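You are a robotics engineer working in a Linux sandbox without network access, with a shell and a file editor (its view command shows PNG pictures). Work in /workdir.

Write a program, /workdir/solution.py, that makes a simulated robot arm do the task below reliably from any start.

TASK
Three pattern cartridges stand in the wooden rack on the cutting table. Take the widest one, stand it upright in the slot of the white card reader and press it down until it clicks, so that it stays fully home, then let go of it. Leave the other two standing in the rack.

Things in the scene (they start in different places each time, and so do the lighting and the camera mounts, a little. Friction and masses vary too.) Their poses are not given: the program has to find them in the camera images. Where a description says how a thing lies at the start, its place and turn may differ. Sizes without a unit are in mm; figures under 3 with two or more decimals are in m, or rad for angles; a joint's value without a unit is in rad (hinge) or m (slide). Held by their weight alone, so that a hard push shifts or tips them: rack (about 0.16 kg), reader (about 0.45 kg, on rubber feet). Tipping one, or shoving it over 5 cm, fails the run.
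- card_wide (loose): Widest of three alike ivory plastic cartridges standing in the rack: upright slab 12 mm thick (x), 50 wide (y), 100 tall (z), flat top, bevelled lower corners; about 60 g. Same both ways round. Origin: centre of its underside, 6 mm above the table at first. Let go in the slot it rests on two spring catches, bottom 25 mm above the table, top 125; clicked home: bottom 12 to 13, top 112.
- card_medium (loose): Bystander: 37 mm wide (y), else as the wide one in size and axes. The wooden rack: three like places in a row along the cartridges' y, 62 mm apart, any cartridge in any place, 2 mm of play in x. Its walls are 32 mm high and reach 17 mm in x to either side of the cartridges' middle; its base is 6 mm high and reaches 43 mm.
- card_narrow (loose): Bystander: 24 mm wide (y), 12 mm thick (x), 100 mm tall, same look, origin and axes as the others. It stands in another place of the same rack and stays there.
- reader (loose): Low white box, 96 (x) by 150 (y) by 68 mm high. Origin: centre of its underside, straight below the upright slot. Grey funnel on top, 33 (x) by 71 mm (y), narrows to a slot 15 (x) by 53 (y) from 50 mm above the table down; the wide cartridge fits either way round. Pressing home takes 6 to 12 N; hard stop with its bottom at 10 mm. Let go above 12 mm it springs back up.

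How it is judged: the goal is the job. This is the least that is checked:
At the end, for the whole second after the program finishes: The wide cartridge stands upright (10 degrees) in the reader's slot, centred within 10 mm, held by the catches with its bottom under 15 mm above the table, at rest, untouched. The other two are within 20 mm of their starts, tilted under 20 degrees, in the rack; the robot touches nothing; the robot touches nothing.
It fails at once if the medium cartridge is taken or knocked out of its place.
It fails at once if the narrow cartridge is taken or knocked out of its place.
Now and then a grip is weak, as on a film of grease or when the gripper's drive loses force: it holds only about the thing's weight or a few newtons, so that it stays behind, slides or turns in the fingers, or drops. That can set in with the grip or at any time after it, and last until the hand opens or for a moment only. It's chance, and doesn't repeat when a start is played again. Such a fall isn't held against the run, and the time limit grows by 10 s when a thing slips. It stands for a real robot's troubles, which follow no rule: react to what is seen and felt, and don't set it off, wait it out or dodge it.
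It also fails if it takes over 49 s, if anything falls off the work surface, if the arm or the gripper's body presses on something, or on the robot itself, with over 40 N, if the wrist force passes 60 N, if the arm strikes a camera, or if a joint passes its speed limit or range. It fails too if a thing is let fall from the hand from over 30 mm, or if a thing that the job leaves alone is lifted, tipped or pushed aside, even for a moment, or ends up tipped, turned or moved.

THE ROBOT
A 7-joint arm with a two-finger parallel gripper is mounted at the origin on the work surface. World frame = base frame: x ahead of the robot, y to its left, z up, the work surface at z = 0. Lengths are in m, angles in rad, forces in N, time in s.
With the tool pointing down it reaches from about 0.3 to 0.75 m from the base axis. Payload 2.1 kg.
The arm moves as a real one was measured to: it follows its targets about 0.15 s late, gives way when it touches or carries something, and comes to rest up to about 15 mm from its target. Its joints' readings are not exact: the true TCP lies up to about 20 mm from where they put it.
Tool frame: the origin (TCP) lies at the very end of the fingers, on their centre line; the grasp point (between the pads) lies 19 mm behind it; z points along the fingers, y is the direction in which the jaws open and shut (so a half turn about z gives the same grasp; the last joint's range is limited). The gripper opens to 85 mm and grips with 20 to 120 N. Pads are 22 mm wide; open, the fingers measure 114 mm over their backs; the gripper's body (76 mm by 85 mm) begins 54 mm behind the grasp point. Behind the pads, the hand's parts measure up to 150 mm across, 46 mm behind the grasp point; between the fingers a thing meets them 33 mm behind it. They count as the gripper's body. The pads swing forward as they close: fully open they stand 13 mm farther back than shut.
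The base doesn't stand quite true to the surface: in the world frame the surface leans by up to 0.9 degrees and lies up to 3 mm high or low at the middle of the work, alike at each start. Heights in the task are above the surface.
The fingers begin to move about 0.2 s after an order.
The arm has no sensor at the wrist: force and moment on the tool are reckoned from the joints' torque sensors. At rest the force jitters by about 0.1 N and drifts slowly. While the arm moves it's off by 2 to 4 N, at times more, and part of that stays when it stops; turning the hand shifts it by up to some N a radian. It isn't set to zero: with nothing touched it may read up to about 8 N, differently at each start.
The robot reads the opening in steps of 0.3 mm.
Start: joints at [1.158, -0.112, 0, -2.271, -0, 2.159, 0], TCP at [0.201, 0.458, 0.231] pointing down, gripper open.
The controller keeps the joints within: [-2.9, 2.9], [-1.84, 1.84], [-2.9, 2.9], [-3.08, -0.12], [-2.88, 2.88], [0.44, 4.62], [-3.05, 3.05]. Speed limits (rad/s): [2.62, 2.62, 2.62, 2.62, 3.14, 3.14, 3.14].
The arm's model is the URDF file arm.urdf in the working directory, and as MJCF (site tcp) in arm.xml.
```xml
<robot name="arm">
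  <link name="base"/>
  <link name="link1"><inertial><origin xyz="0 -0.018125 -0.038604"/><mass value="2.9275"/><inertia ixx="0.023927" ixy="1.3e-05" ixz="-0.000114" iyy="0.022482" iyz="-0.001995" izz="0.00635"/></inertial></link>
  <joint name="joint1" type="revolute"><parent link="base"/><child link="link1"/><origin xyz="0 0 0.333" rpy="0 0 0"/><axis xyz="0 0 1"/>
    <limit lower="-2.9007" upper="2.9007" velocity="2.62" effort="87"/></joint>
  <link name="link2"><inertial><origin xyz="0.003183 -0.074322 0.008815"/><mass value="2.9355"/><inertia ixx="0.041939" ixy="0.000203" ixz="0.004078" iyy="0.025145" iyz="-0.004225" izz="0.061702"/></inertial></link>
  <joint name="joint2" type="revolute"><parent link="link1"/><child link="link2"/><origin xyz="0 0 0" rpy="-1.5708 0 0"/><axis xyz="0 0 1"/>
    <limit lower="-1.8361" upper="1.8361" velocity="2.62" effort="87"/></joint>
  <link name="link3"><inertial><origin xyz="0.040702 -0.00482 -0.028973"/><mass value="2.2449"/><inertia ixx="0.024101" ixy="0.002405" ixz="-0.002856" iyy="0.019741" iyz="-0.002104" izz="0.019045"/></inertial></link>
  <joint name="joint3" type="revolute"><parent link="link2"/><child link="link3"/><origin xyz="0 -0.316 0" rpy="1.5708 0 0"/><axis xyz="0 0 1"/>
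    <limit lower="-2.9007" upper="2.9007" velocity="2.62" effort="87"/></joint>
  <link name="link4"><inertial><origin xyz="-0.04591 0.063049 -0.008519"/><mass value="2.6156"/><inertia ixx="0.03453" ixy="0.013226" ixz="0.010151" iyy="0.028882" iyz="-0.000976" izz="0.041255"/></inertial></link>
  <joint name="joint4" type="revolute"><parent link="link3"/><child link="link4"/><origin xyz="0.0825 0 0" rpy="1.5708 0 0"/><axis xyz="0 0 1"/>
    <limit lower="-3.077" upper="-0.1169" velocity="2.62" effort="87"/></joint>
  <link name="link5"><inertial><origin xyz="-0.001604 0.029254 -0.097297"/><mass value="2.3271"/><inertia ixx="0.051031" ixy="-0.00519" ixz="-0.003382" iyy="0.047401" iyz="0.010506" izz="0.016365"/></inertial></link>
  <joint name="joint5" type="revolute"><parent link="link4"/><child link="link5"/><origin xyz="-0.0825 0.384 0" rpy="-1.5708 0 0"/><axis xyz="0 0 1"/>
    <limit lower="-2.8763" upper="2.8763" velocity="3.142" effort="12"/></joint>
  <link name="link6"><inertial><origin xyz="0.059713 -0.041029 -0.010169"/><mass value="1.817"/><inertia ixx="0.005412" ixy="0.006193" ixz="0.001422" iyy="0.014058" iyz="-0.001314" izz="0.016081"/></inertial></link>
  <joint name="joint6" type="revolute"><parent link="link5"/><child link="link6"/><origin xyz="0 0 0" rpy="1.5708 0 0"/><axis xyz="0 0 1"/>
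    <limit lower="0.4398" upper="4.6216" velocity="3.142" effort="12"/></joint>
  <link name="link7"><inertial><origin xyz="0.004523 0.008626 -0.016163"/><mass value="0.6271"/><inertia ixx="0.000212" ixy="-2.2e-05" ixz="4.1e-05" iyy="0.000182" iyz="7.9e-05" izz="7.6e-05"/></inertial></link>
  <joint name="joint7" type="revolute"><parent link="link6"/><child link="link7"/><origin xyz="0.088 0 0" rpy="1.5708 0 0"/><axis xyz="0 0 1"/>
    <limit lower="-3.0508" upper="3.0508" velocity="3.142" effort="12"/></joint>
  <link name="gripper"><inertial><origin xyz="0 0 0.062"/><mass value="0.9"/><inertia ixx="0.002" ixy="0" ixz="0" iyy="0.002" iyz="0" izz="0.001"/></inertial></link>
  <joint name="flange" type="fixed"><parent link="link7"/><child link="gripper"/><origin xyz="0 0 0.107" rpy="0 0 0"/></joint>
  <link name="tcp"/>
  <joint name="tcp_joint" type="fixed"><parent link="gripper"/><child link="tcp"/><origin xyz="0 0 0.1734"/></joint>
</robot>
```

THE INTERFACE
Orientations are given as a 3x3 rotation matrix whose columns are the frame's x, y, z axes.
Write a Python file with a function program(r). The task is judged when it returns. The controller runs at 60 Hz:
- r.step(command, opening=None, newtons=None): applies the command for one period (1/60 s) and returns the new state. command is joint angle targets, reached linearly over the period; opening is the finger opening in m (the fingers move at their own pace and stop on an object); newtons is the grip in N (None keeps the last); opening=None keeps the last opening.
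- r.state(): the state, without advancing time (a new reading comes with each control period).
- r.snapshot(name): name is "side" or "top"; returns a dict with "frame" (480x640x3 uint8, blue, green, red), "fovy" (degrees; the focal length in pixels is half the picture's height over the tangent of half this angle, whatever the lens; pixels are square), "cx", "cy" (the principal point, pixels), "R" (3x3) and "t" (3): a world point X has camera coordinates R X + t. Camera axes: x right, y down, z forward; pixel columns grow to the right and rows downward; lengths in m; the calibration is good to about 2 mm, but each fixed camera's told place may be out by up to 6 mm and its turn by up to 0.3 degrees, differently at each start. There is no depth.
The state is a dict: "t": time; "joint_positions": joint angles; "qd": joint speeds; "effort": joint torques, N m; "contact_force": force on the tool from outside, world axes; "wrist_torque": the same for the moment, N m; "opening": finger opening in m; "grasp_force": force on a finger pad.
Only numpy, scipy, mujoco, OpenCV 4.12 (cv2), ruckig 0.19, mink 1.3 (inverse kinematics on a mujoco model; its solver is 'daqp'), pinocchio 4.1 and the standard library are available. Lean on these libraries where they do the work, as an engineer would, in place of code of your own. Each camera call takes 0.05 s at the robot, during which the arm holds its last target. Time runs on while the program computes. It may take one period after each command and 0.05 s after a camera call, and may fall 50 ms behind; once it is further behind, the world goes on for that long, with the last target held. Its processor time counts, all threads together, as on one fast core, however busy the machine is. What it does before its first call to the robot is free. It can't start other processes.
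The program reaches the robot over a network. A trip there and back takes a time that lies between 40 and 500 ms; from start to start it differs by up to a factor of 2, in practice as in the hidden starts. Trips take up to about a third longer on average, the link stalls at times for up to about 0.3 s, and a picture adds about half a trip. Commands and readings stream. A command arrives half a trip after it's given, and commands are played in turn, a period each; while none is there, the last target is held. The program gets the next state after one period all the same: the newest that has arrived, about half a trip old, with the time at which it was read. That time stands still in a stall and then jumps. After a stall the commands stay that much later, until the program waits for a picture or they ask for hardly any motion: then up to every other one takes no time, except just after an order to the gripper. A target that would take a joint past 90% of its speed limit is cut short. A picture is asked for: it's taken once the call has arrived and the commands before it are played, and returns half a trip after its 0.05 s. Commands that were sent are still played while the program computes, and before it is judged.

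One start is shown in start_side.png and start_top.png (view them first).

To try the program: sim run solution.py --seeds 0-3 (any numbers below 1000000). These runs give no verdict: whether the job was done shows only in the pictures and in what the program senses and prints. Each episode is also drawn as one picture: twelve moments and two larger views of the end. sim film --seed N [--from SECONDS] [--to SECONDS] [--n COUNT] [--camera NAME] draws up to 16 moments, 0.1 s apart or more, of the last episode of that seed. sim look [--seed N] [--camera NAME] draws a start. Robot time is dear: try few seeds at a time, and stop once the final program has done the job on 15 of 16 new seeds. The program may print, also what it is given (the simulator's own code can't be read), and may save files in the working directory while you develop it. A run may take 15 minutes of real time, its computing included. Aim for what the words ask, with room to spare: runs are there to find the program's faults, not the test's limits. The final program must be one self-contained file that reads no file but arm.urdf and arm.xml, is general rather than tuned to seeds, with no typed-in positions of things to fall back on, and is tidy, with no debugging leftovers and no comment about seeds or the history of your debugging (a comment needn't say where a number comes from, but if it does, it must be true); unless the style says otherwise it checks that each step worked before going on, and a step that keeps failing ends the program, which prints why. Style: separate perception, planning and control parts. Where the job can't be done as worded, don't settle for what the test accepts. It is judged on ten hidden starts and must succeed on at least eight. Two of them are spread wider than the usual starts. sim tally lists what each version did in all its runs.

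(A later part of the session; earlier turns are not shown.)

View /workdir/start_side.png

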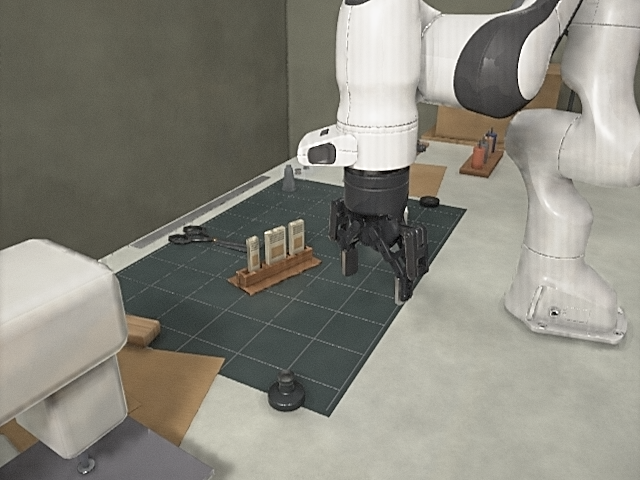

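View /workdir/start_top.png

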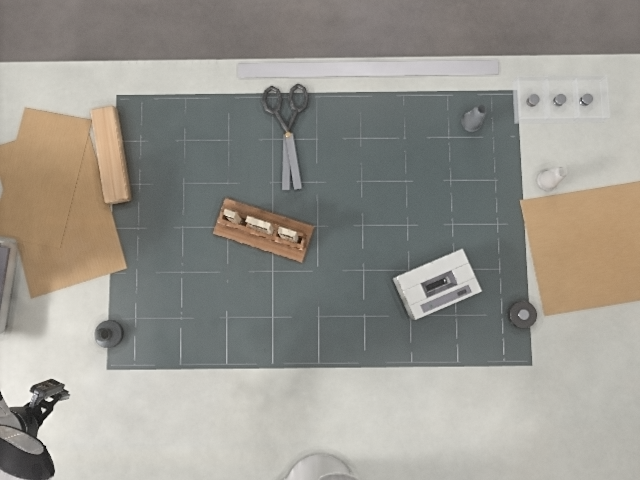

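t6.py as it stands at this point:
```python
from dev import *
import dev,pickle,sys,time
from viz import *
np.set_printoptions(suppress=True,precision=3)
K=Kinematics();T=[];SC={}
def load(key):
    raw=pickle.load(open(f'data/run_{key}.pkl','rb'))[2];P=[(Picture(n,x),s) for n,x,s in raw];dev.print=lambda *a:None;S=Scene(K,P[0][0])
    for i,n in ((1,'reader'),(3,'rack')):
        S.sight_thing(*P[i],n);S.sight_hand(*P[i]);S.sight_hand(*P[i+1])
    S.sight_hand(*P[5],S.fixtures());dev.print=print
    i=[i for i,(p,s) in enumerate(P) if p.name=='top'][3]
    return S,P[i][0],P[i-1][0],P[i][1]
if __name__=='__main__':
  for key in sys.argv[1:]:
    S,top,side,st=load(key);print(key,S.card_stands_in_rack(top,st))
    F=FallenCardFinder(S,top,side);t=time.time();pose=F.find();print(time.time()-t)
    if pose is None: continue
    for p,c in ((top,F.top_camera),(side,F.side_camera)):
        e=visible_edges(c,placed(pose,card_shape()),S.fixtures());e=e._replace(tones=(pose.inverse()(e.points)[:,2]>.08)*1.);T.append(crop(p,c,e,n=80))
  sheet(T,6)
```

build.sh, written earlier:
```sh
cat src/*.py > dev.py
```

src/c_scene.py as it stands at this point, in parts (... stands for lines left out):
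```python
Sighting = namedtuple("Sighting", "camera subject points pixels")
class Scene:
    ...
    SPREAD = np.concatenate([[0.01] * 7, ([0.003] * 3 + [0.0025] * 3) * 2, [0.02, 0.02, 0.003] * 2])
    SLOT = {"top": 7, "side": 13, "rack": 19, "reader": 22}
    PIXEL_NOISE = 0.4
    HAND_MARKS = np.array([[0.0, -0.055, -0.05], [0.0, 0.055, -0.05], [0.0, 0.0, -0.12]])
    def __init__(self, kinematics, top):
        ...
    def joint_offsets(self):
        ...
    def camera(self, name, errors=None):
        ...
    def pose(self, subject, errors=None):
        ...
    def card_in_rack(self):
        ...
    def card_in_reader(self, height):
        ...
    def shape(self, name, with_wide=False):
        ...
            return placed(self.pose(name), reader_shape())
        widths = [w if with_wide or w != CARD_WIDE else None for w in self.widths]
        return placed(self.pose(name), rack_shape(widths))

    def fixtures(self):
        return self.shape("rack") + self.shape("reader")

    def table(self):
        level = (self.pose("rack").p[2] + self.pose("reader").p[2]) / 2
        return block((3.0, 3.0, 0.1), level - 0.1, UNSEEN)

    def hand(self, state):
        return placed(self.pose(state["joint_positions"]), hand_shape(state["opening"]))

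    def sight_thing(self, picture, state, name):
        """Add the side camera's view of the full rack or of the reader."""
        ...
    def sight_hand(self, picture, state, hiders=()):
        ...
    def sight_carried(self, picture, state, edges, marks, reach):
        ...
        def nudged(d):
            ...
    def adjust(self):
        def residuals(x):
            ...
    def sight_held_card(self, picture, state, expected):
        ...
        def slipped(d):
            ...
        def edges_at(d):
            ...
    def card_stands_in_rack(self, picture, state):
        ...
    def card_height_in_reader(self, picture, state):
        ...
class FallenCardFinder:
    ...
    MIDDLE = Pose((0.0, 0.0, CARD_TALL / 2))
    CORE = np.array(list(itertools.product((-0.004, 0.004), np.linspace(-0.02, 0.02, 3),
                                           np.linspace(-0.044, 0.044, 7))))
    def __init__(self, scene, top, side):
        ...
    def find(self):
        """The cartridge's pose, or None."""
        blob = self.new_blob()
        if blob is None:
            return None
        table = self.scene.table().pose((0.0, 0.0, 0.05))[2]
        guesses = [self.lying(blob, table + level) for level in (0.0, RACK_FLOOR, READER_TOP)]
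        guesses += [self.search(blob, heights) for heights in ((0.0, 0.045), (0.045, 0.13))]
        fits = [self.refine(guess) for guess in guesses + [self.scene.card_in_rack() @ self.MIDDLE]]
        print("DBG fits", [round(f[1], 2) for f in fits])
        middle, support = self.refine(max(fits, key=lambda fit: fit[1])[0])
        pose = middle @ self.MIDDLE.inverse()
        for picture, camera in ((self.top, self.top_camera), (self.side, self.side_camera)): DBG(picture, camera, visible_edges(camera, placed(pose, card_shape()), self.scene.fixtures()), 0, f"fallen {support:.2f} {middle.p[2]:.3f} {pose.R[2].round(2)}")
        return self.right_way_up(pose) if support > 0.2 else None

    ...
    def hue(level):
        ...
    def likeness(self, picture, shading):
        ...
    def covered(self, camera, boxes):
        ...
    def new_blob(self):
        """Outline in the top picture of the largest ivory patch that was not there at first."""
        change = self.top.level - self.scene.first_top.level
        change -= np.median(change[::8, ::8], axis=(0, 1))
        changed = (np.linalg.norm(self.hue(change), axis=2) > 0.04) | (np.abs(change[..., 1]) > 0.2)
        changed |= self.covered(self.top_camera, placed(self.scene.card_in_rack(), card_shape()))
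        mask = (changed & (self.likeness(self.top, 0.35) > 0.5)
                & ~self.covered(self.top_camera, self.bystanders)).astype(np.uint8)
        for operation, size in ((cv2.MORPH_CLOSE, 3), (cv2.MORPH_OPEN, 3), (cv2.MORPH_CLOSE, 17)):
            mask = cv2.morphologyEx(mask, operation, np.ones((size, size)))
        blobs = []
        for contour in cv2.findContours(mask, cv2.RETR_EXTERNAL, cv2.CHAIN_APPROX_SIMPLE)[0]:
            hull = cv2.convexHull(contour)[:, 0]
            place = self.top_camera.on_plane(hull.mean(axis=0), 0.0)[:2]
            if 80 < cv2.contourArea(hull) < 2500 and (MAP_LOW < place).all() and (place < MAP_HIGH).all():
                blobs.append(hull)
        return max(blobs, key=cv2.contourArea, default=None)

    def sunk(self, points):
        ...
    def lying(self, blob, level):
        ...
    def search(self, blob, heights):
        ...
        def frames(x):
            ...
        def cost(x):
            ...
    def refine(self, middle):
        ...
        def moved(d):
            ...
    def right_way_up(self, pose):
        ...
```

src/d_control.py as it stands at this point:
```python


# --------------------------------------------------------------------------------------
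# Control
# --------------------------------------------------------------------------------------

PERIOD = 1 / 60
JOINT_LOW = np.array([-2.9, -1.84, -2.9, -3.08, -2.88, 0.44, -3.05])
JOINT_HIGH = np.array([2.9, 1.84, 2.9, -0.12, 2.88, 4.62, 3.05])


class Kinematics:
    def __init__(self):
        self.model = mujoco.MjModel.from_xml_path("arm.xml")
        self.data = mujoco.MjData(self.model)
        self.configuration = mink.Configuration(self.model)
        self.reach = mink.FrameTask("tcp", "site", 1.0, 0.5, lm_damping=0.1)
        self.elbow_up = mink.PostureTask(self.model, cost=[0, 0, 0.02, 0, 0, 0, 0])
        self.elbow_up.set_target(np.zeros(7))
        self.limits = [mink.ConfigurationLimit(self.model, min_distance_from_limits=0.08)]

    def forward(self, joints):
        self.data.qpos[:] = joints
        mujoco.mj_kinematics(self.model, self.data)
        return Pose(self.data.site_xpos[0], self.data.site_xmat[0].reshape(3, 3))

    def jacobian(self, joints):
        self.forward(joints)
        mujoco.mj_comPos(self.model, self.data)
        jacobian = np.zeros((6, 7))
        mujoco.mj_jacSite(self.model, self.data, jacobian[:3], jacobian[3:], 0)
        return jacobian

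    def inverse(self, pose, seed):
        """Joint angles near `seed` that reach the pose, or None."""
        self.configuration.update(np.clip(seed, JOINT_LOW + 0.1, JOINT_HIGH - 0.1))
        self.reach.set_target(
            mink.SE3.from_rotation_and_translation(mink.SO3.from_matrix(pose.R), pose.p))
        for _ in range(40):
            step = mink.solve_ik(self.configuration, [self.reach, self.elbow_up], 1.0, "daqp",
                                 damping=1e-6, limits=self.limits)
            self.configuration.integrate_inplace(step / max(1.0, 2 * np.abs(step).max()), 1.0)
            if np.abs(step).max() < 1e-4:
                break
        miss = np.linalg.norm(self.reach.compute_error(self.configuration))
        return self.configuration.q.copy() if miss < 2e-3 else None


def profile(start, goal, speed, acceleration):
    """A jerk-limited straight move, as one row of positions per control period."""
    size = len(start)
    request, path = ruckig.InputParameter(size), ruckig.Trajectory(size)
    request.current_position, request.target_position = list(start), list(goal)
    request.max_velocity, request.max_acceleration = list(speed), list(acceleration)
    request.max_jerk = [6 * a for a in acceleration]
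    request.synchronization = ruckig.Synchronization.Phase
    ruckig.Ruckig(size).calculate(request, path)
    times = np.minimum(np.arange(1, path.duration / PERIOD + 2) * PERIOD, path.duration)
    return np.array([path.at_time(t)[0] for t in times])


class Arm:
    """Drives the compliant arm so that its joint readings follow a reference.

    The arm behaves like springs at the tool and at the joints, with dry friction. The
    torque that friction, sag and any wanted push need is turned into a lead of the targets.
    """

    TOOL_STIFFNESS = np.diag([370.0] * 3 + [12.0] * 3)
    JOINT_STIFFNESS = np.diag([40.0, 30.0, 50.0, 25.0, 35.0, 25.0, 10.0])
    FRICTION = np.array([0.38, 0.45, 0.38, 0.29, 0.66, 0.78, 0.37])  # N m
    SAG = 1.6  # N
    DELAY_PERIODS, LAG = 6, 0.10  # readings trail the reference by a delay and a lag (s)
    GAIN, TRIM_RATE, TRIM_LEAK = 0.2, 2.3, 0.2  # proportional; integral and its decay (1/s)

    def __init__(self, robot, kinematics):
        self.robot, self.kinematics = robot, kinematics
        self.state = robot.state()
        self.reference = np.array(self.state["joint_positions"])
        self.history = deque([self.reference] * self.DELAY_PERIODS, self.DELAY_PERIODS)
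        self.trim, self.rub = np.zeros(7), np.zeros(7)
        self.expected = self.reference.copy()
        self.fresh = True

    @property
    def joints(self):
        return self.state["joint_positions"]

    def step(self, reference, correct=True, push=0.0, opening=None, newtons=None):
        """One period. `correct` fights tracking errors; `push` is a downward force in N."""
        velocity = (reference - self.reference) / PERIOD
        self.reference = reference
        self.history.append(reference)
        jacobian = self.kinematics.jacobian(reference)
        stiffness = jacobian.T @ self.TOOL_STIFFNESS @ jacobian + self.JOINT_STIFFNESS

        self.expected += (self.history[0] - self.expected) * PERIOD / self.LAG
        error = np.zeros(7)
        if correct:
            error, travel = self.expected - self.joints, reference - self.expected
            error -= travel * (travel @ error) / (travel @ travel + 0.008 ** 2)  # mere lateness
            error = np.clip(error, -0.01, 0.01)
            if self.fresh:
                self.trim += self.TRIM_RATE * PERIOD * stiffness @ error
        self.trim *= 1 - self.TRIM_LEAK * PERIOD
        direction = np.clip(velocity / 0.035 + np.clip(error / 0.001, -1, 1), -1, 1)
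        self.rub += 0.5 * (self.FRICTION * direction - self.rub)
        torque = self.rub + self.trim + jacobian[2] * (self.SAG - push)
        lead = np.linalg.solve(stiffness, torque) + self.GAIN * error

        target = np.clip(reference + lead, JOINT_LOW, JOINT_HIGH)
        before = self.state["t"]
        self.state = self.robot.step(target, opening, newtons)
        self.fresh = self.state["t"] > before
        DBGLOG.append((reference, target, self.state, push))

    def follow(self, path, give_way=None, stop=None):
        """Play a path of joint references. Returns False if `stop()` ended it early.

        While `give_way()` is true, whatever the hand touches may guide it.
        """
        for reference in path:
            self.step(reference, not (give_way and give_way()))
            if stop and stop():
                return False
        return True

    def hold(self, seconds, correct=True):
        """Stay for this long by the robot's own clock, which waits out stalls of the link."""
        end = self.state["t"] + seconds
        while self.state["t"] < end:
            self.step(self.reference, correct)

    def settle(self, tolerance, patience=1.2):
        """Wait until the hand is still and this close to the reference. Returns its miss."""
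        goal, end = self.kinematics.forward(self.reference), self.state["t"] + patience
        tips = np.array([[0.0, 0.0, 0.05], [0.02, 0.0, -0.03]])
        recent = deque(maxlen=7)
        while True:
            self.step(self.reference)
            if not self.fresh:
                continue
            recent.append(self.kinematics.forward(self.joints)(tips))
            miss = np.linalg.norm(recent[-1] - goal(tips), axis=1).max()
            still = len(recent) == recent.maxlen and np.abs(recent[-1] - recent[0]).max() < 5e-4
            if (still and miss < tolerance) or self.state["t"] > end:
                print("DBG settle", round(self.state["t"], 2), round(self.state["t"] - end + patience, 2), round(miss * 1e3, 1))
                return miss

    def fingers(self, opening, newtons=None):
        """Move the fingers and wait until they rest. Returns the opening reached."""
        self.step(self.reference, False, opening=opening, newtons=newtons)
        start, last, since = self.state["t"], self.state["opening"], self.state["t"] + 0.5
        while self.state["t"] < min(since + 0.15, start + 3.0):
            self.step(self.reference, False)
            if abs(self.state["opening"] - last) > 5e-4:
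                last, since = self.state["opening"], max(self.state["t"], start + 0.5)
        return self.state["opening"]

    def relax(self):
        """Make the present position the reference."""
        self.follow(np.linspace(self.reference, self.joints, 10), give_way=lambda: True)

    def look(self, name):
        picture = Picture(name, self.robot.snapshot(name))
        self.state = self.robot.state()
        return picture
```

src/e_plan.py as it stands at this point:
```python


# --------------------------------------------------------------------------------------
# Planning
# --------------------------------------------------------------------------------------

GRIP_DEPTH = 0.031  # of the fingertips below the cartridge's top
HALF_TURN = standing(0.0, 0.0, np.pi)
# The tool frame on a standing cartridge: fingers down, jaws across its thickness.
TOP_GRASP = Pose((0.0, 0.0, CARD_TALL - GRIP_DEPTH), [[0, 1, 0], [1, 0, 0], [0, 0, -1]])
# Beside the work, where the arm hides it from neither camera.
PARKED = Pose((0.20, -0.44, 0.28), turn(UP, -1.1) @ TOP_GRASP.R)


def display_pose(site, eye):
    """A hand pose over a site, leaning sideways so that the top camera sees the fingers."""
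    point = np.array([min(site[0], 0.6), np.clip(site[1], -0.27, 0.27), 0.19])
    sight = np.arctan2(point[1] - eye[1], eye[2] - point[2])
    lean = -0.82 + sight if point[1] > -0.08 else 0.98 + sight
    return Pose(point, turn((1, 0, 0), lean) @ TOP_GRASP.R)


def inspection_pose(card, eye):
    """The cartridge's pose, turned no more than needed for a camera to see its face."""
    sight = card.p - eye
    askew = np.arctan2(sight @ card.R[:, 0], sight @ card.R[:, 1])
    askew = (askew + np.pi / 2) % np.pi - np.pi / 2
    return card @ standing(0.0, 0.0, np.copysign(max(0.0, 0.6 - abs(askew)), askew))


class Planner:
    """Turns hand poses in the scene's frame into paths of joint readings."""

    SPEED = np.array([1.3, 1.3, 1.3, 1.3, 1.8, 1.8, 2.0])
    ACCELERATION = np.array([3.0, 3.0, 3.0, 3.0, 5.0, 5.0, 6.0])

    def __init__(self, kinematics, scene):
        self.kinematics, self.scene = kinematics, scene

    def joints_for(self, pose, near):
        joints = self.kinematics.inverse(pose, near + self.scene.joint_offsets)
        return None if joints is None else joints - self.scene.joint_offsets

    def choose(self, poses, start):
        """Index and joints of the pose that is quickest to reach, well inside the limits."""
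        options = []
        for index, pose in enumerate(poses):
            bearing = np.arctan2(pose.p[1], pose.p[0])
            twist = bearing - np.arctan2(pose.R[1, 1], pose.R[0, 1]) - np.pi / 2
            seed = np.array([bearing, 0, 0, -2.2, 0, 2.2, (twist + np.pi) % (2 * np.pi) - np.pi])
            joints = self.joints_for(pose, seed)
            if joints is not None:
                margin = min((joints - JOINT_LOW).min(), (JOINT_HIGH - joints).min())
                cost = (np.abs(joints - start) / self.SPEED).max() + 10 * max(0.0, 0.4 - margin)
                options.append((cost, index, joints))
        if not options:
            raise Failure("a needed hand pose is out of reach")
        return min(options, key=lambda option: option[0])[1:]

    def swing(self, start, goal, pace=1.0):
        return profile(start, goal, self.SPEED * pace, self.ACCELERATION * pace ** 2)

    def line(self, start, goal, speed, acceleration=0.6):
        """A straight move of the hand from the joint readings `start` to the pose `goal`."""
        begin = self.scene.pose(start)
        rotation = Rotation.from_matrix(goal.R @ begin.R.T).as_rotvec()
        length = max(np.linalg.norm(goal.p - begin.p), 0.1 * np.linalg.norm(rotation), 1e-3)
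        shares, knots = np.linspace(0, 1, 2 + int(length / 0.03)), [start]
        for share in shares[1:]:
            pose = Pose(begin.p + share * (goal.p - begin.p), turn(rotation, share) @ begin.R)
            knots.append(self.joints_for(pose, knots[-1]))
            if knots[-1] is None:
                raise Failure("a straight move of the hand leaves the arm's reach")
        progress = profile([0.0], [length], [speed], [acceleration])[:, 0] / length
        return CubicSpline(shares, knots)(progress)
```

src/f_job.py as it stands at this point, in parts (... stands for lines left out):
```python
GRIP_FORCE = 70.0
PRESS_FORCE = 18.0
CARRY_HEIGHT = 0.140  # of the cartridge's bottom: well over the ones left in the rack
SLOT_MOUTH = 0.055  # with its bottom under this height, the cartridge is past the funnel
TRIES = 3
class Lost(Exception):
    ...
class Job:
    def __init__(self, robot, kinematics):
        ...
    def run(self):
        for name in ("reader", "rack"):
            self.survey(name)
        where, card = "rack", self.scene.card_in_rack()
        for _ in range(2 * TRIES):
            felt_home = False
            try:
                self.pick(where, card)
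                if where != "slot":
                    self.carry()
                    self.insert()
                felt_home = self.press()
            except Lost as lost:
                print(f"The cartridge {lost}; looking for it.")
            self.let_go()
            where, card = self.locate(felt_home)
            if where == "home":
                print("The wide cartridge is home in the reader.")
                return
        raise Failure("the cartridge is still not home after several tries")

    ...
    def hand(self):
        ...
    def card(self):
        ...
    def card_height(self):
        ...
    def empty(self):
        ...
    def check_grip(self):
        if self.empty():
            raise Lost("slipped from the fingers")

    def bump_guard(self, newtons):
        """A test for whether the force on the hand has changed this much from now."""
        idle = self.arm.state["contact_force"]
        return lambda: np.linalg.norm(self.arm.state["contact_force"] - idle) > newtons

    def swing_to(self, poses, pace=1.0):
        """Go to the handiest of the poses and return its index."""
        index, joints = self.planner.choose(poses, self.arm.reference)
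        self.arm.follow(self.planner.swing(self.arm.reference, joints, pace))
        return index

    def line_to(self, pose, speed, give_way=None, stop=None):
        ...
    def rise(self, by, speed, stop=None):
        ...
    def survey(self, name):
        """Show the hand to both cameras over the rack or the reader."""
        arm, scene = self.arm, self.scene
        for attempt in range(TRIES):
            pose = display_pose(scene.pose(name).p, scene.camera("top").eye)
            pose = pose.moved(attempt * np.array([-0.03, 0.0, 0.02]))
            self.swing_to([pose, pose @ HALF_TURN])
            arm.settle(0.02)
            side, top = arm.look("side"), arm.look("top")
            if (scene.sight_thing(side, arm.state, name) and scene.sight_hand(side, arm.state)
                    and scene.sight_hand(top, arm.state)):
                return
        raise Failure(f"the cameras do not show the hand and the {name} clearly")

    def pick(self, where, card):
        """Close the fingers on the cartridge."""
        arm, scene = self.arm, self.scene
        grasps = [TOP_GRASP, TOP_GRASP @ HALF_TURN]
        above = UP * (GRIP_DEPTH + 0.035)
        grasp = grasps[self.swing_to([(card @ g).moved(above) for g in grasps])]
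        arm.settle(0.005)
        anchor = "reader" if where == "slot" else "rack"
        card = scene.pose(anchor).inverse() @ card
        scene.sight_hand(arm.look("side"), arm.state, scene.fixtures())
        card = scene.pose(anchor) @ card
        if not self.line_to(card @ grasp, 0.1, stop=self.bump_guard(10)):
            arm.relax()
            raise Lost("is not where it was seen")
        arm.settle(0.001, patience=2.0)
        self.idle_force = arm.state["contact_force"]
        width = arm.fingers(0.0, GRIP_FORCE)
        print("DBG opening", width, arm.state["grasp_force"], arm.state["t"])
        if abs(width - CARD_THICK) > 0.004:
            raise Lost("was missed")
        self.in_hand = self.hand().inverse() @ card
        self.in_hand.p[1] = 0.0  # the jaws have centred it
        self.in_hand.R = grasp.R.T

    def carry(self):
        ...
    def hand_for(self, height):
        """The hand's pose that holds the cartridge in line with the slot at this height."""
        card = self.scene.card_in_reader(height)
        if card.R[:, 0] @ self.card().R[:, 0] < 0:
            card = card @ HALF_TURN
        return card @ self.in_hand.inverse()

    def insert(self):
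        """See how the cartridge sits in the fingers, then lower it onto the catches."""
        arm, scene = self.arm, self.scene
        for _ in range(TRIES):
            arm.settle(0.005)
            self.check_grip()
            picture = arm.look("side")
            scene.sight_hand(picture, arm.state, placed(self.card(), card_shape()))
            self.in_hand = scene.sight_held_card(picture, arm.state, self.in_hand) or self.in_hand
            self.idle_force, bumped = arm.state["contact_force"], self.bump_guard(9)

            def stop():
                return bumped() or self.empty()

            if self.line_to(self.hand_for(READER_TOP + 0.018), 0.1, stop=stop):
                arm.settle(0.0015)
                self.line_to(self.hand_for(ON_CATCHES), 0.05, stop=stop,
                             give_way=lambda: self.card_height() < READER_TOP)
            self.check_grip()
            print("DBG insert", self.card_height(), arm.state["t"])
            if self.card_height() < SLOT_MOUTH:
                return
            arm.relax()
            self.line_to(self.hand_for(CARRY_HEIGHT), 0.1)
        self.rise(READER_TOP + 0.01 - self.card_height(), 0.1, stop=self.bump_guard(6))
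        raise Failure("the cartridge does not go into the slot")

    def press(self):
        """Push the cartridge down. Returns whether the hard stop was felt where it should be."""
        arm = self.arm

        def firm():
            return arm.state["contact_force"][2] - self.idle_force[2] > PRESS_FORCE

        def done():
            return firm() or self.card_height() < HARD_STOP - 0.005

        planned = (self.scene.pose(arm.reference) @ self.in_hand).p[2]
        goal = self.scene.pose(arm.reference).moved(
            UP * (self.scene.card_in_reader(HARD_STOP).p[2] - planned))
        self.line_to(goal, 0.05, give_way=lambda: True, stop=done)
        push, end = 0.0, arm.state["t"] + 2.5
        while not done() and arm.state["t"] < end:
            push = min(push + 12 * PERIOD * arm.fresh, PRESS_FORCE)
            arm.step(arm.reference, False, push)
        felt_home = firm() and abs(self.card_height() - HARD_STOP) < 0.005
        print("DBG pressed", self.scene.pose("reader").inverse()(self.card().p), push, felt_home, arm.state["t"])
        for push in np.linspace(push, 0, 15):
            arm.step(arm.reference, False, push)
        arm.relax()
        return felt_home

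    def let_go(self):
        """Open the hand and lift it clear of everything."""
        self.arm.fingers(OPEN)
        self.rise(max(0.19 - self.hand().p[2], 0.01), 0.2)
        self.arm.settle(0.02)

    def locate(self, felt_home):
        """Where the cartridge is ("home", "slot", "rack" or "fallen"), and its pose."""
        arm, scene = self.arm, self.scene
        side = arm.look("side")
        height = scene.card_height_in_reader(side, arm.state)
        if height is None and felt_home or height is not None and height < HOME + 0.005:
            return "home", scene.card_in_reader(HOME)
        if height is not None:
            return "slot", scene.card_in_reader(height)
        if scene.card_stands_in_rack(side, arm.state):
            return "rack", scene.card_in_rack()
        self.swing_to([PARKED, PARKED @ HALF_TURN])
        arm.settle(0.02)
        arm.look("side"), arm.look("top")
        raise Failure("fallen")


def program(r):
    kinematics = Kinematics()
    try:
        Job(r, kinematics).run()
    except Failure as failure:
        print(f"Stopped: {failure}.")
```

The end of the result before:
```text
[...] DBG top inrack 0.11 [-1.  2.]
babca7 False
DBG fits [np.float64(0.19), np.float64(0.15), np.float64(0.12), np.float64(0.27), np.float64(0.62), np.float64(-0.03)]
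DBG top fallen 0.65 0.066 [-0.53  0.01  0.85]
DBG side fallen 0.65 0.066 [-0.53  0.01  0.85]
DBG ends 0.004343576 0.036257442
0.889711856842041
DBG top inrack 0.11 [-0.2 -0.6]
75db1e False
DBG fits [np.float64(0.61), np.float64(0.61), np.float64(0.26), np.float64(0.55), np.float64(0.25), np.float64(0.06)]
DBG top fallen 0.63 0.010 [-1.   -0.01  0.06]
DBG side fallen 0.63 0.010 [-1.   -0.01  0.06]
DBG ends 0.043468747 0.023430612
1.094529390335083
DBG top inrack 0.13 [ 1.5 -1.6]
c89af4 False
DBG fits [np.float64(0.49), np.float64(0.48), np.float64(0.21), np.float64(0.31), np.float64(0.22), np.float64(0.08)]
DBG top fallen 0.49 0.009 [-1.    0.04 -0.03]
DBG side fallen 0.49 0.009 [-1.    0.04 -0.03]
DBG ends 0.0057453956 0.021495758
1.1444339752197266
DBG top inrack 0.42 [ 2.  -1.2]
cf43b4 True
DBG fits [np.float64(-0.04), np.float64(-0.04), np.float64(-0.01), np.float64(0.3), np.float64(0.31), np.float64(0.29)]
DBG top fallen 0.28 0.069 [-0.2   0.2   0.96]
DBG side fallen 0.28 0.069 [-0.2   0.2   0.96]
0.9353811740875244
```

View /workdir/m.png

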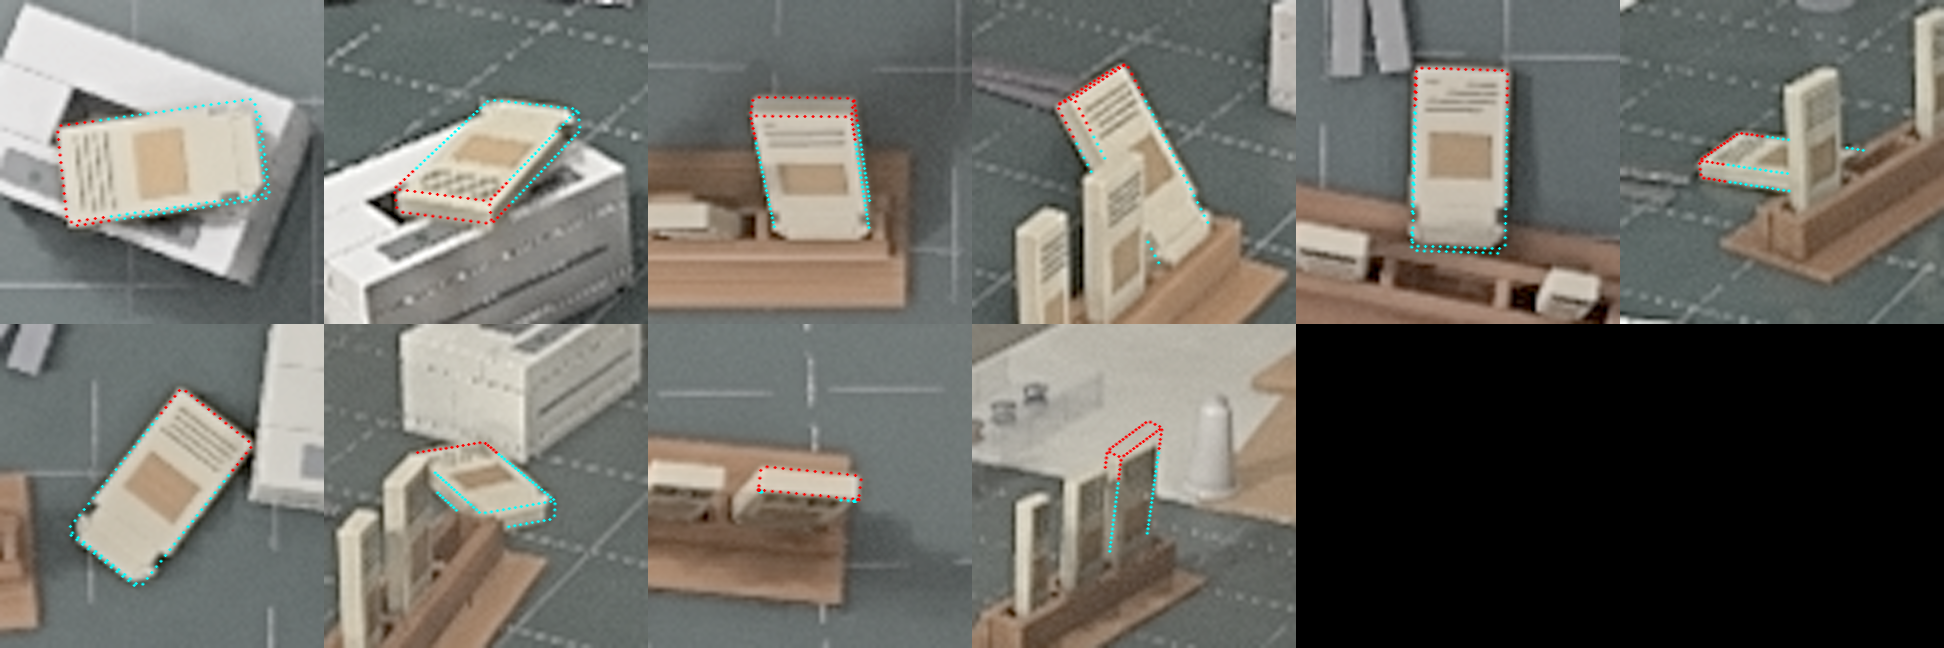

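```bash
cd /workdir; python - <<'E'
s=open('src/c_scene.py').read()
s=s.replace("for guess in guesses + [self.scene.card_in_rack() @ self.MIDDLE]]","for guess in guesses]")
s=s.replace('''        changed |= self.covered(self.top_camera, placed(self.scene.card_in_rack(), card_shape()))
''','''        changed |= self.covered(self.top_camera, placed(self.scene.card_in_rack(), card_shape()))
''')
s=s.replace('''    def table(self):
        level = (self.pose("rack").p[2] + self.pose("reader").p[2]) / 2
        return block((3.0, 3.0, 0.1), level - 0.1, UNSEEN)
''','''    def table_level(self):
        return (self.pose("rack").p[2] + self.pose("reader").p[2]) / 2

    def table(self):
        return block((3.0, 3.0, 0.1), self.table_level() - 0.1, UNSEEN)

    def looks_bare(self, place, reach=0.07):
        """Whether the first top picture shows nothing but the table round this place."""
        patch = self.first_top.from_above(0.0, place[:2] - reach, place[:2] + reach, MAP_CELL)
        return np.percentile(np.abs(patch - np.median(patch, axis=(0, 1))), 98) < 0.25
''')
s=s.replace('''        table = self.scene.table().pose((0.0, 0.0, 0.05))[2]
''','''        table = self.scene.table_level()
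''')
open('src/c_scene.py','w').write(s)

s=open('src/d_control.py').read()
s=s.replace('''    def jacobian(''','''    def wrist(self, joints):
        """A box round the housing of the sixth joint."""
        self.forward(joints)
        link = self.data.body("link6")
        return Box(Pose(link.xpos, link.xmat.reshape(3, 3)), np.array([0.06, 0.06, 0.1]), UNSEEN)

    def jacobian(''')
open('src/d_control.py','w').write(s)
E
cat > src/e_plan.py <<'E'


# --------------------------------------------------------------------------------------
# Planning
# --------------------------------------------------------------------------------------

HALF_TURN = standing(0.0, 0.0, np.pi)
DOWN = np.array([[0.0, 1.0, 0.0], [1.0, 0.0, 0.0], [0.0, 0.0, -1.0]])  # jaws along x
PARKED = Pose((0.20, -0.44, 0.28), turn(UP, -1.1) @ DOWN)  # out of both cameras' way
CLEAR_HEIGHT = 0.140  # well over the cartridges in the rack
STANDOFF = 0.04

# `tool` is the tool frame in the cartridge's frame; `goals` are the cartridge poses it can reach.
Grasp = namedtuple("Grasp", "tool width opening goals")

# Ways to grip, best first: the fingers' slope to the cartridge's cross-section (degrees),
# how far from its bottom they aim, and the width between the jaws.
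GRIPS_FOR_SLOT = [(slope, 0.084, width) for slope in (90, 60, 45, 35)
                  for width in (CARD_THICK, CARD_WIDE)]
GRIPS_TO_SHIFT = [(slope, station, width) for slope in (0, 20, -20, 45)
                  for station in (0.05, 0.075, 0.025, 0.088, 0.012) for width in (CARD_WIDE, CARD_THICK)]


def display_pose(site, eye):
    """A hand pose over a site, leaning sideways so that the top camera sees the fingers."""
    point = np.array([min(site[0], 0.6), np.clip(site[1], -0.27, 0.27), 0.19])
    sight = np.arctan2(point[1] - eye[1], eye[2] - point[2])
    lean = sight + (-0.82 if point[1] > -0.08 else 0.98)
    return Pose(point, turn((1, 0, 0), lean) @ DOWN)


def inspection_pose(card, eye):
    """The cartridge's pose, turned no more than needed for a camera to see its face."""
    sight = card.p - eye
    askew = np.arctan2(sight @ card.R[:, 0], sight @ card.R[:, 1])
    askew = (askew + np.pi / 2) % np.pi - np.pi / 2
    return card @ standing(0.0, 0.0, np.copysign(max(0.0, 0.6 - abs(askew)), askew))


def approach(hand):
    """The poses on the way to a grip: clear above it, then just short of it."""
    short = hand @ Pose((0.0, 0.0, -STANDOFF))
    return short.moved(UP * max(CLEAR_HEIGHT - short.p[2], 0.02)), short


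class Planner:
    """Chooses grips, and turns hand poses in the scene's frame into paths of joint readings."""

    SPEED = np.array([1.3, 1.3, 1.3, 1.3, 1.8, 1.8, 2.0])
    ACCELERATION = np.array([3.0, 3.0, 3.0, 3.0, 5.0, 5.0, 6.0])
    HAND_TIPS = np.array([(0.0, side * y, z) for side in (-1, 1)
                          for y, z in ((0.057, 0.0), (0.075, -0.065))])

    def __init__(self, kinematics, scene):
        self.kinematics, self.scene = kinematics, scene

    # ---- reach and clearance

    def joints_for(self, pose, near):
        joints = self.kinematics.inverse(pose, near + self.scene.joint_offsets)
        return None if joints is None else joints - self.scene.joint_offsets

    def clear(self, boxes):
        """Whether the boxes keep off the table and the reader, and well off the bystanders."""
        obstacles = [self.scene.table()] + self.scene.fixtures()
        margins = [0.006 if box.half[2] == CARD_TALL / 2 else 0.001 for box in obstacles]
        return (gaps(boxes, obstacles) > margins).all()

    def reach(self, pose):
        """Joint readings for a hand pose, with the wrist clear of things and of the base."""
        bearing = np.arctan2(pose.p[1], pose.p[0])
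        twist = bearing - np.arctan2(pose.R[1, 1], pose.R[0, 1]) - np.pi / 2
        twist = (twist + np.pi) % (2 * np.pi) - np.pi
        joints = self.joints_for(pose, np.array([bearing, 0.0, 0.0, -2.2, 0.0, 2.2, twist]))
        if joints is None:
            return None
        wrist = self.kinematics.wrist(joints)
        return joints if np.hypot(*wrist.pose.p[:2]) > 0.24 and self.clear([wrist]) else None

    def effort(self, start, joints):
        """Roughly the seconds to get there, and more for ending near a joint's limit."""
        margin = min((joints - JOINT_LOW).min(), (JOINT_HIGH - joints).min())
        return (np.abs(joints - start) / self.SPEED).max() + 10 * max(0.0, 0.4 - margin)

    def choose(self, poses, start):
        """Index and joint readings of the handiest of the poses."""
        options = [(index, joints) for index, joints in enumerate(map(self.reach, poses))
                   if joints is not None]
        if not options:
            raise Failure("a needed hand pose is out of reach")
        return min(options, key=lambda option: self.effort(start, option[1]))

    # ---- grips

    def grasp(self, card, goals, grips, start):
        """The first of the grips that is free at the cartridge and at a goal, or None."""
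        for (slope, station, width), side in itertools.product(grips, (1, -1)):
            jaws, across = np.eye(3)[[0, 1] if width == CARD_THICK else [1, 0]]
            fingers = -np.sin(np.radians(slope)) * UP - side * np.cos(np.radians(slope)) * across
            if (card.R @ fingers)[2] > -0.5:
                continue
            R = np.column_stack([np.cross(jaws, fingers), jaws, fingers])
            options = [self.fit_grasp(card, Pose(station * UP, R) @ flip, width, goals, start)
                       for flip in (Pose(), HALF_TURN)]
            options = [option for option in options if option]
            if options:
                return min(options, key=lambda option: option[0])[1]
        return None

    def fit_grasp(self, card, aim, width, goals, start):
        """(effort, grasp) with the fingers as far past `aim` as there is room for, or None."""
        shut = hand_shape(width)
        tools = (aim @ Pose((0.0, 0.0, depth)) for depth in (0.015, 0.01, *np.arange(0.005, -0.0085, -0.001)))
        tool = next((t for t in tools if self.clear(placed(card @ t, shut))), None)
        if tool is None:
            return None
        poses = (*approach(card @ tool), card @ tool)
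        opening = next((o for o in (OPEN, width + 0.024, width + 0.012)
                        if all(self.clear(placed(pose, hand_shape(o))) for pose in poses)), None)
        if opening is None:
            return None
        joints = self.reach(poses[0])
        if joints is None or any(self.reach(pose) is None for pose in poses[1:]):
            return None
        goals = [goal for goal in goals
                 if (goal @ tool).R[2, 2] < -0.5 and self.clear(placed(goal @ tool, shut))
                 and self.reach(goal @ tool) is not None
                 and self.reach((goal @ tool).moved(UP * CLEAR_HEIGHT)) is not None]
        return (self.effort(start, joints), Grasp(tool, width, opening, goals)) if goals else None

    def grasp_for_slot(self, card, start):
        home = self.scene.card_in_reader(HOME)
        return self.grasp(card, [home, home @ HALF_TURN], GRIPS_FOR_SLOT, start)

    def grasp_to_shift(self, card, start):
        """A grasp to lay an awkwardly placed cartridge where it can be gripped for the slot."""
        level = self.scene.table_level() + CARD_THICK / 2 + 0.002
        places = [np.array([x, y, level]) for x in (0.38, 0.44, 0.50) for y in np.arange(-0.3, 0.31, 0.05)]
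        places = sorted(filter(self.scene.looks_bare, places),
                        key=lambda place: np.linalg.norm(place - card.p))
        for place, heading in itertools.product(places[:4], (np.pi / 2, -np.pi / 2)):
            lying = (Pose(place, turn(UP, heading) @ turn((0, 1, 0), np.pi / 2))
                     @ Pose((0.0, 0.0, -CARD_TALL / 2)))
            if self.grasp_for_slot(lying, start):
                grasp = self.grasp(card, [lying, lying @ HALF_TURN], GRIPS_TO_SHIFT, start)
                if grasp:
                    return grasp
        return None

    # ---- paths

    def swing(self, start, goal, pace=1.0, cargo=()):
        """A move in joint space, arched so that hand and cargo (tool-frame points) stay high."""
        points = np.vstack([self.HAND_TIPS, *cargo])
        shares = np.linspace(0, 1, 9)

        def arched(share, lift):
            path = start + np.outer(share, goal - start)
            path[:, 1] -= lift * np.sin(np.pi * share)
            return path

        for lift in np.arange(0.0, 0.6, 0.05):
            lowest = [self.scene.pose(joints)(points)[:, 2].min() for joints in arched(shares, lift)]
            if min(lowest) > min(lowest[0], lowest[-1], CLEAR_HEIGHT) - 0.008:
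                break
        travel = np.abs(goal - start) + np.pi * lift * np.eye(7)[1] + 1e-6
        progress = profile(1.0, pace * min(self.SPEED / travel),
                           pace ** 2 * min(self.ACCELERATION / travel))
        return arched(progress, lift)

    def line(self, start, goal, speed, acceleration=0.6):
        """A straight move of the hand from the joint readings `start` to the pose `goal`."""
        begin = self.scene.pose(start)
        rotation = Rotation.from_matrix(goal.R @ begin.R.T).as_rotvec()
        length = max(np.linalg.norm(goal.p - begin.p), 0.1 * np.linalg.norm(rotation), 1e-3)
        shares, knots = np.linspace(0, 1, 2 + int(length / 0.03)), [start]
        for share in shares[1:]:
            pose = Pose(begin.p + share * (goal.p - begin.p), turn(rotation, share) @ begin.R)
            knots.append(self.joints_for(pose, knots[-1]))
            if knots[-1] is None:
                raise Failure("a straight move of the hand leaves the arm's reach")
        spline = CubicSpline(shares, knots)
        steepest = np.abs(spline(shares, 1) / self.SPEED).max() + 1e-6
        return spline(profile(1.0, min(speed / length, 1 / steepest), acceleration / length))
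E
python - <<'E'
s=open('/workdir/src/d_control.py').read()
a=s.index("def profile");b=s.index("class Arm")
s=s[:a]+s[b:]
open('/workdir/src/d_control.py','w').write(s)
s=open('/workdir/src/e_plan.py').read()
s=s.replace("profile(1.0, ","profile(").replace("profile(pace * min(self.SPEED / travel),\n                           pace","profile(pace * min(self.SPEED / travel), pace")
s=s.replace("def display_pose",'''def profile(speed, acceleration):
    """Jerk-limited progress from 0 to 1, one value per control period."""
    request, path = ruckig.InputParameter(1), ruckig.Trajectory(1)
    request.current_position, request.target_position = [0.0], [1.0]
    request.max_velocity, request.max_acceleration = [speed], [acceleration]
    request.max_jerk = [6 * acceleration]
    ruckig.Ruckig(1).calculate(request, path)
    times = np.minimum(np.arange(1, path.duration / PERIOD + 2) * PERIOD, path.duration)
    return np.array([path.at_time(t)[0][0] for t in times])


def display_pose''')
open('/workdir/src/e_plan.py','w').write(s)
E
cat > src/f_job.py <<'E'


# --------------------------------------------------------------------------------------
# The job
# --------------------------------------------------------------------------------------

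GRIP_FORCE = 70.0
PRESS_FORCE = 18.0  # more than the catches take, so only the hard stop can give this back
SLOT_MOUTH = 0.055  # with its bottom under this height, the cartridge is past the funnel
TRIES = 3


class Lost(Exception):
    """The cartridge is not, or not safely, in the hand."""


class Job:
    def __init__(self, robot, kinematics):
        self.arm = Arm(robot, kinematics)
        self.scene = Scene(kinematics, self.arm.look("top"))
        self.planner = Planner(kinematics, self.scene)
        self.grasp = None
        self.in_hand = None  # the cartridge's pose in the tool frame
        self.idle_force = None  # the force reading while nothing is touched

    def run(self):
        for name in ("reader", "rack"):
            self.survey(name)
        where, card = "rack", self.scene.card_in_rack()
        for _ in range(2 * TRIES):
            felt_home = False
            try:
                if where == "fallen" and not self.planner.grasp_for_slot(card, self.arm.reference):
                    card = self.shift(card)
                self.pick(card, self.planner.grasp_for_slot(card, self.arm.reference))
                if where != "slot":
                    self.carry()
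                    self.insert()
                felt_home = self.press()
            except Lost as lost:
                print(f"The cartridge {lost}; looking for it.")
            self.let_go()
            where, card = self.locate(felt_home)
            if where == "home":
                print("The wide cartridge is home in the reader.")
                return
        raise Failure("the cartridge is still not home after several tries")

    # ---- senses and moves

    def hand(self):
        return self.scene.pose(self.arm.joints)

    def card(self):
        return self.hand() @ self.in_hand

    def card_height(self):
        return self.card().p[2] - self.scene.pose("reader").p[2]

    def empty(self):
        return self.arm.state["opening"] < self.grasp.width - 0.006

    def weak(self):
        return self.arm.state["grasp_force"] < GRIP_FORCE / 3

    def check_grip(self):
        if self.empty():
            raise Lost("slipped from the fingers")

    def bump_guard(self, newtons):
        """A test for whether the force on the hand has changed this much from now."""
        idle = self.idle_force = self.arm.state["contact_force"]
        return lambda: np.linalg.norm(self.arm.state["contact_force"] - idle) > newtons

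    def swing_to(self, poses, pace=1.0, cargo=()):
        """Go to the handiest of the poses and return its index."""
        index, joints = self.planner.choose(poses, self.arm.reference)
        self.arm.follow(self.planner.swing(self.arm.reference, joints, pace, cargo))
        return index

    def bring_to(self, cards):
        """Take the held cartridge to the handiest of the poses and return its index."""
        cargo = corners(placed(self.in_hand, card_shape())[0])
        return self.swing_to([card @ self.in_hand.inverse() for card in cards], 0.75, cargo)

    def line_to(self, pose, speed, give_way=None, stop=None):
        return self.arm.follow(self.planner.line(self.arm.reference, pose, speed), give_way, stop)

    def rise(self, by, speed, stop=None, give_way=None):
        goal = self.scene.pose(self.arm.reference).moved(UP * by)
        return self.line_to(goal, speed, give_way, stop)

    # ---- steps

    def survey(self, name):
        """Show the hand to both cameras over the rack or the reader."""
        arm, scene = self.arm, self.scene
        for attempt in range(TRIES):
            pose = display_pose(scene.pose(name).p, scene.camera("top").eye)
            pose = pose.moved(attempt * np.array([-0.03, 0.0, 0.02]))
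            self.swing_to([pose, pose @ HALF_TURN])
            arm.settle(0.02)
            side, top = arm.look("side"), arm.look("top")
            if (scene.sight_thing(side, arm.state, name) and scene.sight_hand(side, arm.state)
                    and scene.sight_hand(top, arm.state)):
                return
        raise Failure(f"the cameras do not show the hand and the {name} clearly")

    def pick(self, card, grasp):
        """Close the fingers on the cartridge."""
        arm, scene = self.arm, self.scene
        if grasp is None:
            raise Failure("the hand finds no room or reach to grip the cartridge")
        print("DBG grasp", grasp.tool.p.round(3), grasp.tool.R[:, 2].round(2), grasp.width, grasp.opening, len(grasp.goals), arm.state["t"])
        self.grasp, self.in_hand = grasp, grasp.tool.inverse()
        arm.step(arm.reference, opening=grasp.opening)
        self.swing_to(approach(card @ grasp.tool)[:1])
        arm.settle(0.005)

        # A new sighting moves the scene a little, and the cartridge with its neighbour.
        neighbour = min(("rack", "reader"), key=lambda n: np.linalg.norm(scene.pose(n).p - card.p))
        card = scene.pose(neighbour).inverse() @ card
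        scene.sight_hand(arm.look("side"), arm.state, scene.fixtures())
        hand = scene.pose(neighbour) @ card @ grasp.tool

        bumped = self.bump_guard(10)
        upright = hand.R[2, 2] < -0.99
        for pose in [hand] if upright else [approach(hand)[1], hand]:
            if not self.line_to(pose, 0.1, stop=bumped):
                arm.relax()
                raise Lost("is not where it was seen")
        if arm.settle(0.0012, patience=1.6) > 0.006:
            raise Lost("could not be reached")
        if abs(arm.fingers(0.0, GRIP_FORCE) - grasp.width) > 0.004:
            raise Lost("was missed")

    def lift(self):
        """Lift the cartridge clear. If the grip feels weak from the outset, put it back."""
        start = self.scene.pose(self.arm.reference)
        lowest = corners(placed(self.card(), card_shape())[0])[:, 2].min()

        def weak_early():
            return self.weak() and self.scene.pose(self.arm.reference).p[2] < start.p[2] + 0.025

        if not self.rise(CLEAR_HEIGHT - lowest, 0.15, stop=lambda: self.empty() or weak_early()):
            self.check_grip()
            self.line_to(start, 0.1, stop=self.bump_guard(8))
            raise Lost("was held too weakly to lift")

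    def carry(self):
        """Bring the cartridge over the reader, where the side camera can see any slip."""
        self.lift()
        cards = [goal.moved(UP * (CLEAR_HEIGHT - HOME)) for goal in self.grasp.goals]
        if self.grasp.width == CARD_THICK:
            cards = [inspection_pose(card, self.scene.camera("side").eye) for card in cards]
        self.bring_to(cards)

    def shift(self, card):
        """Lay an awkwardly placed cartridge down in the open. Returns its new pose."""
        self.pick(card, self.planner.grasp_to_shift(card, self.arm.reference))
        self.lift()
        goals = self.grasp.goals
        goal = goals[self.bring_to([goal.moved(UP * CLEAR_HEIGHT) for goal in goals])]
        self.arm.settle(0.02)
        self.check_grip()
        self.line_to(goal @ self.grasp.tool, 0.15, stop=self.bump_guard(10))
        self.arm.settle(0.002, patience=0.7)
        self.check_grip()
        card = Pose(self.card().p * (1, 1, 0) + UP * (goal.p[2] - 0.002), goal.R)
        self.let_go()
        return card

    def hand_for(self, height):
        """The hand's pose that holds the cartridge in line with the slot at this height."""
        card = self.scene.card_in_reader(height)
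        if card.R[:, 0] @ self.card().R[:, 0] < 0:
            card = card @ HALF_TURN
        return card @ self.in_hand.inverse()

    def insert(self):
        """See how the cartridge sits in the fingers, then lower it onto the catches."""
        arm, scene = self.arm, self.scene
        for _ in range(TRIES):
            arm.settle(0.005)
            self.check_grip()
            picture = arm.look("side")
            scene.sight_hand(picture, arm.state, placed(self.card(), card_shape()))
            self.in_hand = scene.sight_held_card(picture, arm.state, self.in_hand) or self.in_hand
            bumped = self.bump_guard(9)

            def stop():
                return bumped() or self.empty()

            if self.line_to(self.hand_for(READER_TOP + 0.018), 0.1, stop=stop):
                arm.settle(0.0015, patience=1.0)
                self.line_to(self.hand_for(ON_CATCHES), 0.05, stop=stop,
                             give_way=lambda: self.card_height() < READER_TOP)
            self.check_grip()
            print("DBG insert", self.card_height(), arm.state["t"])
            if self.card_height() < SLOT_MOUTH:
                return
            arm.relax()
            self.line_to(self.hand_for(CLEAR_HEIGHT), 0.1)
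        raise Failure("the cartridge does not go into the slot")

    def press(self):
        """Push the cartridge down. Returns whether the hard stop was felt where it should be."""
        arm = self.arm

        def firm():
            return arm.state["contact_force"][2] - self.idle_force[2] > PRESS_FORCE

        def done():
            return firm() or self.card_height() < HARD_STOP - 0.005

        height = (self.scene.pose(arm.reference) @ self.in_hand).p[2]
        self.rise(self.scene.card_in_reader(HARD_STOP).p[2] - height, 0.05, done, lambda: True)
        push, end = 0.0, arm.state["t"] + 2.5
        while not done() and arm.state["t"] < end:
            push = min(push + 12 * PERIOD * arm.fresh, PRESS_FORCE)
            arm.step(arm.reference, False, push)
        felt_home = firm() and abs(self.card_height() - HARD_STOP) < 0.005
        print("DBG pressed", self.scene.pose("reader").inverse()(self.card().p), push, felt_home, arm.state["t"])
        for push in np.linspace(push, 0, 15):
            arm.step(arm.reference, False, push)
        arm.relax()
        return felt_home

    def let_go(self):
        """Open the hand and lift it clear of everything."""
        self.arm.fingers(self.grasp.opening)
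        self.rise(max(CLEAR_HEIGHT + 0.03 - self.hand().p[2], 0.01), 0.2)
        self.arm.settle(0.02)

    def locate(self, felt_home):
        """Where the cartridge is ("home", "slot", "rack" or "fallen"), and its pose."""
        arm, scene = self.arm, self.scene
        side = arm.look("side")
        height = scene.card_height_in_reader(side, arm.state)
        if felt_home if height is None else height < HOME + 0.005:
            return "home", scene.card_in_reader(HOME)
        if height is not None:
            return "slot", scene.card_in_reader(height)
        if scene.card_stands_in_rack(side, arm.state):
            return "rack", scene.card_in_rack()

        self.swing_to([PARKED, PARKED @ HALF_TURN])
        for _ in range(TRIES):
            arm.hold(0.2)
            side, top = arm.look("side"), arm.look("top")
            if scene.card_stands_in_rack(top, arm.state):
                return "rack", scene.card_in_rack()
            card = FallenCardFinder(scene, top, side).find()
            if card:
                in_reader = scene.pose("reader").inverse() @ card
                seated = np.hypot(*in_reader.p[:2]) < 0.008 and in_reader.p[2] < SLOT_MOUTH
                if seated and in_reader.R[2, 2] > 0.98:
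                    return "slot", scene.card_in_reader(in_reader.p[2])
                return "fallen", card
        raise Failure("the cartridge is nowhere to be seen")


def program(r):
    kinematics = Kinematics()
    try:
        Job(r, kinematics).run()
    except Failure as failure:
        print(f"Stopped: {failure}.")
E
sh build.sh; cat > t7.py <<'E'
from t6 import *
for key in sys.argv[1:]:
    S,top,side,st=load(key);dev.print=lambda *a:None
    card=FallenCardFinder(S,top,side).find();P=Planner(K,S);q=st['joint_positions']
    print(key,card.p,card.R[:,2])
    for n,f,c in (('rack',P.grasp_for_slot,S.card_in_rack()),('direct',P.grasp_for_slot,card),('shift',P.grasp_to_shift,card)):
        t=time.time();g=f(c,q);print('  ',n,round(time.time()-t,2),g and (g.tool.p,g.tool.R[:,2],g.width,g.opening,[x.p for x in g.goals],P.reach(c@g.tool),P.reach(g.goals[0]@g.tool)))
E
python t7.py a83ccd babca7 75db1e c89af4 | sed 's/array//g'
```

```text
a83ccd [0.523 0.216 0.073] [-0.136  0.99   0.023]
   rack 0.02 (([ 0.   , -0.   ,  0.069]), ([ 0., -0., -1.]), 0.012, 0.085, [([0.53 , 0.288, 0.011]), ([0.53 , 0.288, 0.011])], ([-0.259,  0.365, -0.007, -2.072, -0.014,  2.462,  1.134]), ([ 0.495,  0.402, -0.007, -2.001, -0.014,  2.428,  2.437]))
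   direct 0.03 (([-0.002,  0.   ,  0.087]), ([ 0.5  ,  0.   , -0.866]), 0.05, 0.085, [([0.53 , 0.288, 0.011]), ([0.53 , 0.288, 0.011])], ([ 0.848,  0.965, -0.007, -1.236, -0.705,  1.432,  2.452]), ([ 0.58 ,  0.285, -0.007, -2.219, -0.996,  2.644, -1.341]))
   shift 0.11 (([0.005, 0.   , 0.05 ]), ([1., 0., 0.]), 0.05, 0.085, [([0.5  , 0.05 , 0.008])], ([ 0.461,  0.387, -0.007, -2.051,  0.04 ,  2.427,  1.86 ]), ([ 0.194,  0.367, -0.007, -2.338, -0.014,  2.731,  1.772]))
babca7 [0.471 0.169 0.024] [ 0.534 -0.008  0.845]
   rack 0.03 (([ 0.   , -0.   ,  0.069]), ([ 0., -0., -1.]), 0.012, 0.085, [([ 0.479, -0.12 ,  0.016]), ([ 0.479, -0.12 ,  0.016])], ([ 0.343,  0.16 , -0.009, -2.393, -0.018,  2.576, -1.224]), ([-0.25 ,  0.128, -0.009, -2.406, -0.018,  2.556, -1.689]))
   direct 0.03 (([ 0.   , -0.   ,  0.069]), ([ 0., -0., -1.]), 0.012, 0.085, [([ 0.479, -0.12 ,  0.016]), ([ 0.479, -0.12 ,  0.016])], ([ 0.245,  0.625, -0.009, -1.611,  0.124,  1.709, -1.387]), ([-0.25 ,  0.128, -0.009, -2.406, -0.018,  2.556, -1.689]))
   shift 3.9 None
75db1e [ 0.551 -0.074  0.013] [ 0.998 -0.    -0.057]
   rack 0.03 (([ 0.   , -0.   ,  0.069]), ([ 0., -0., -1.]), 0.012, 0.085, [([0.512, 0.302, 0.009]), ([0.512, 0.302, 0.009])], ([-0.127,  0.23 , -0.006, -2.285, -0.018,  2.538, -1.527]), ([ 0.528,  0.377, -0.006, -2.044, -0.018,  2.444, -1.293]))
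   direct 0.08 None
   shift 0.17 (([0.005, 0.   , 0.05 ]), ([1., 0., 0.]), 0.05, 0.085, [([ 0.44 , -0.   ,  0.007])], ([-0.127,  0.574, -0.006, -1.932, -0.016,  2.471, -0.118]), ([ 0.109,  0.237, -0.006, -2.573, -0.018,  2.833, -1.452]))
c89af4 [ 0.51  -0.008  0.011] [ 0.801 -0.597 -0.034]
   rack 0.02 (([ 0.   , -0.   ,  0.069]), ([ 0., -0., -1.]), 0.012, 0.085, [([ 0.586, -0.164,  0.016]), ([ 0.586, -0.164,  0.016])], ([ 0.144,  0.198, -0.006, -2.338, -0.019,  2.56 , -1.527]), ([-0.273,  0.407, -0.006, -1.981, -0.019,  2.412, -1.736]))
   direct 0.03 None
   shift 0.17 (([0.002, 0.   , 0.05 ]), ([1., 0., 0.]), 0.05, 0.085, [([ 0.44, -0.1 ,  0.01])], ([-0.08 ,  0.441, -0.006, -2.189,  0.096,  2.647, -2.678]), ([-0.113,  0.226, -0.006, -2.569, -0.019,  2.819,  1.461]))
```

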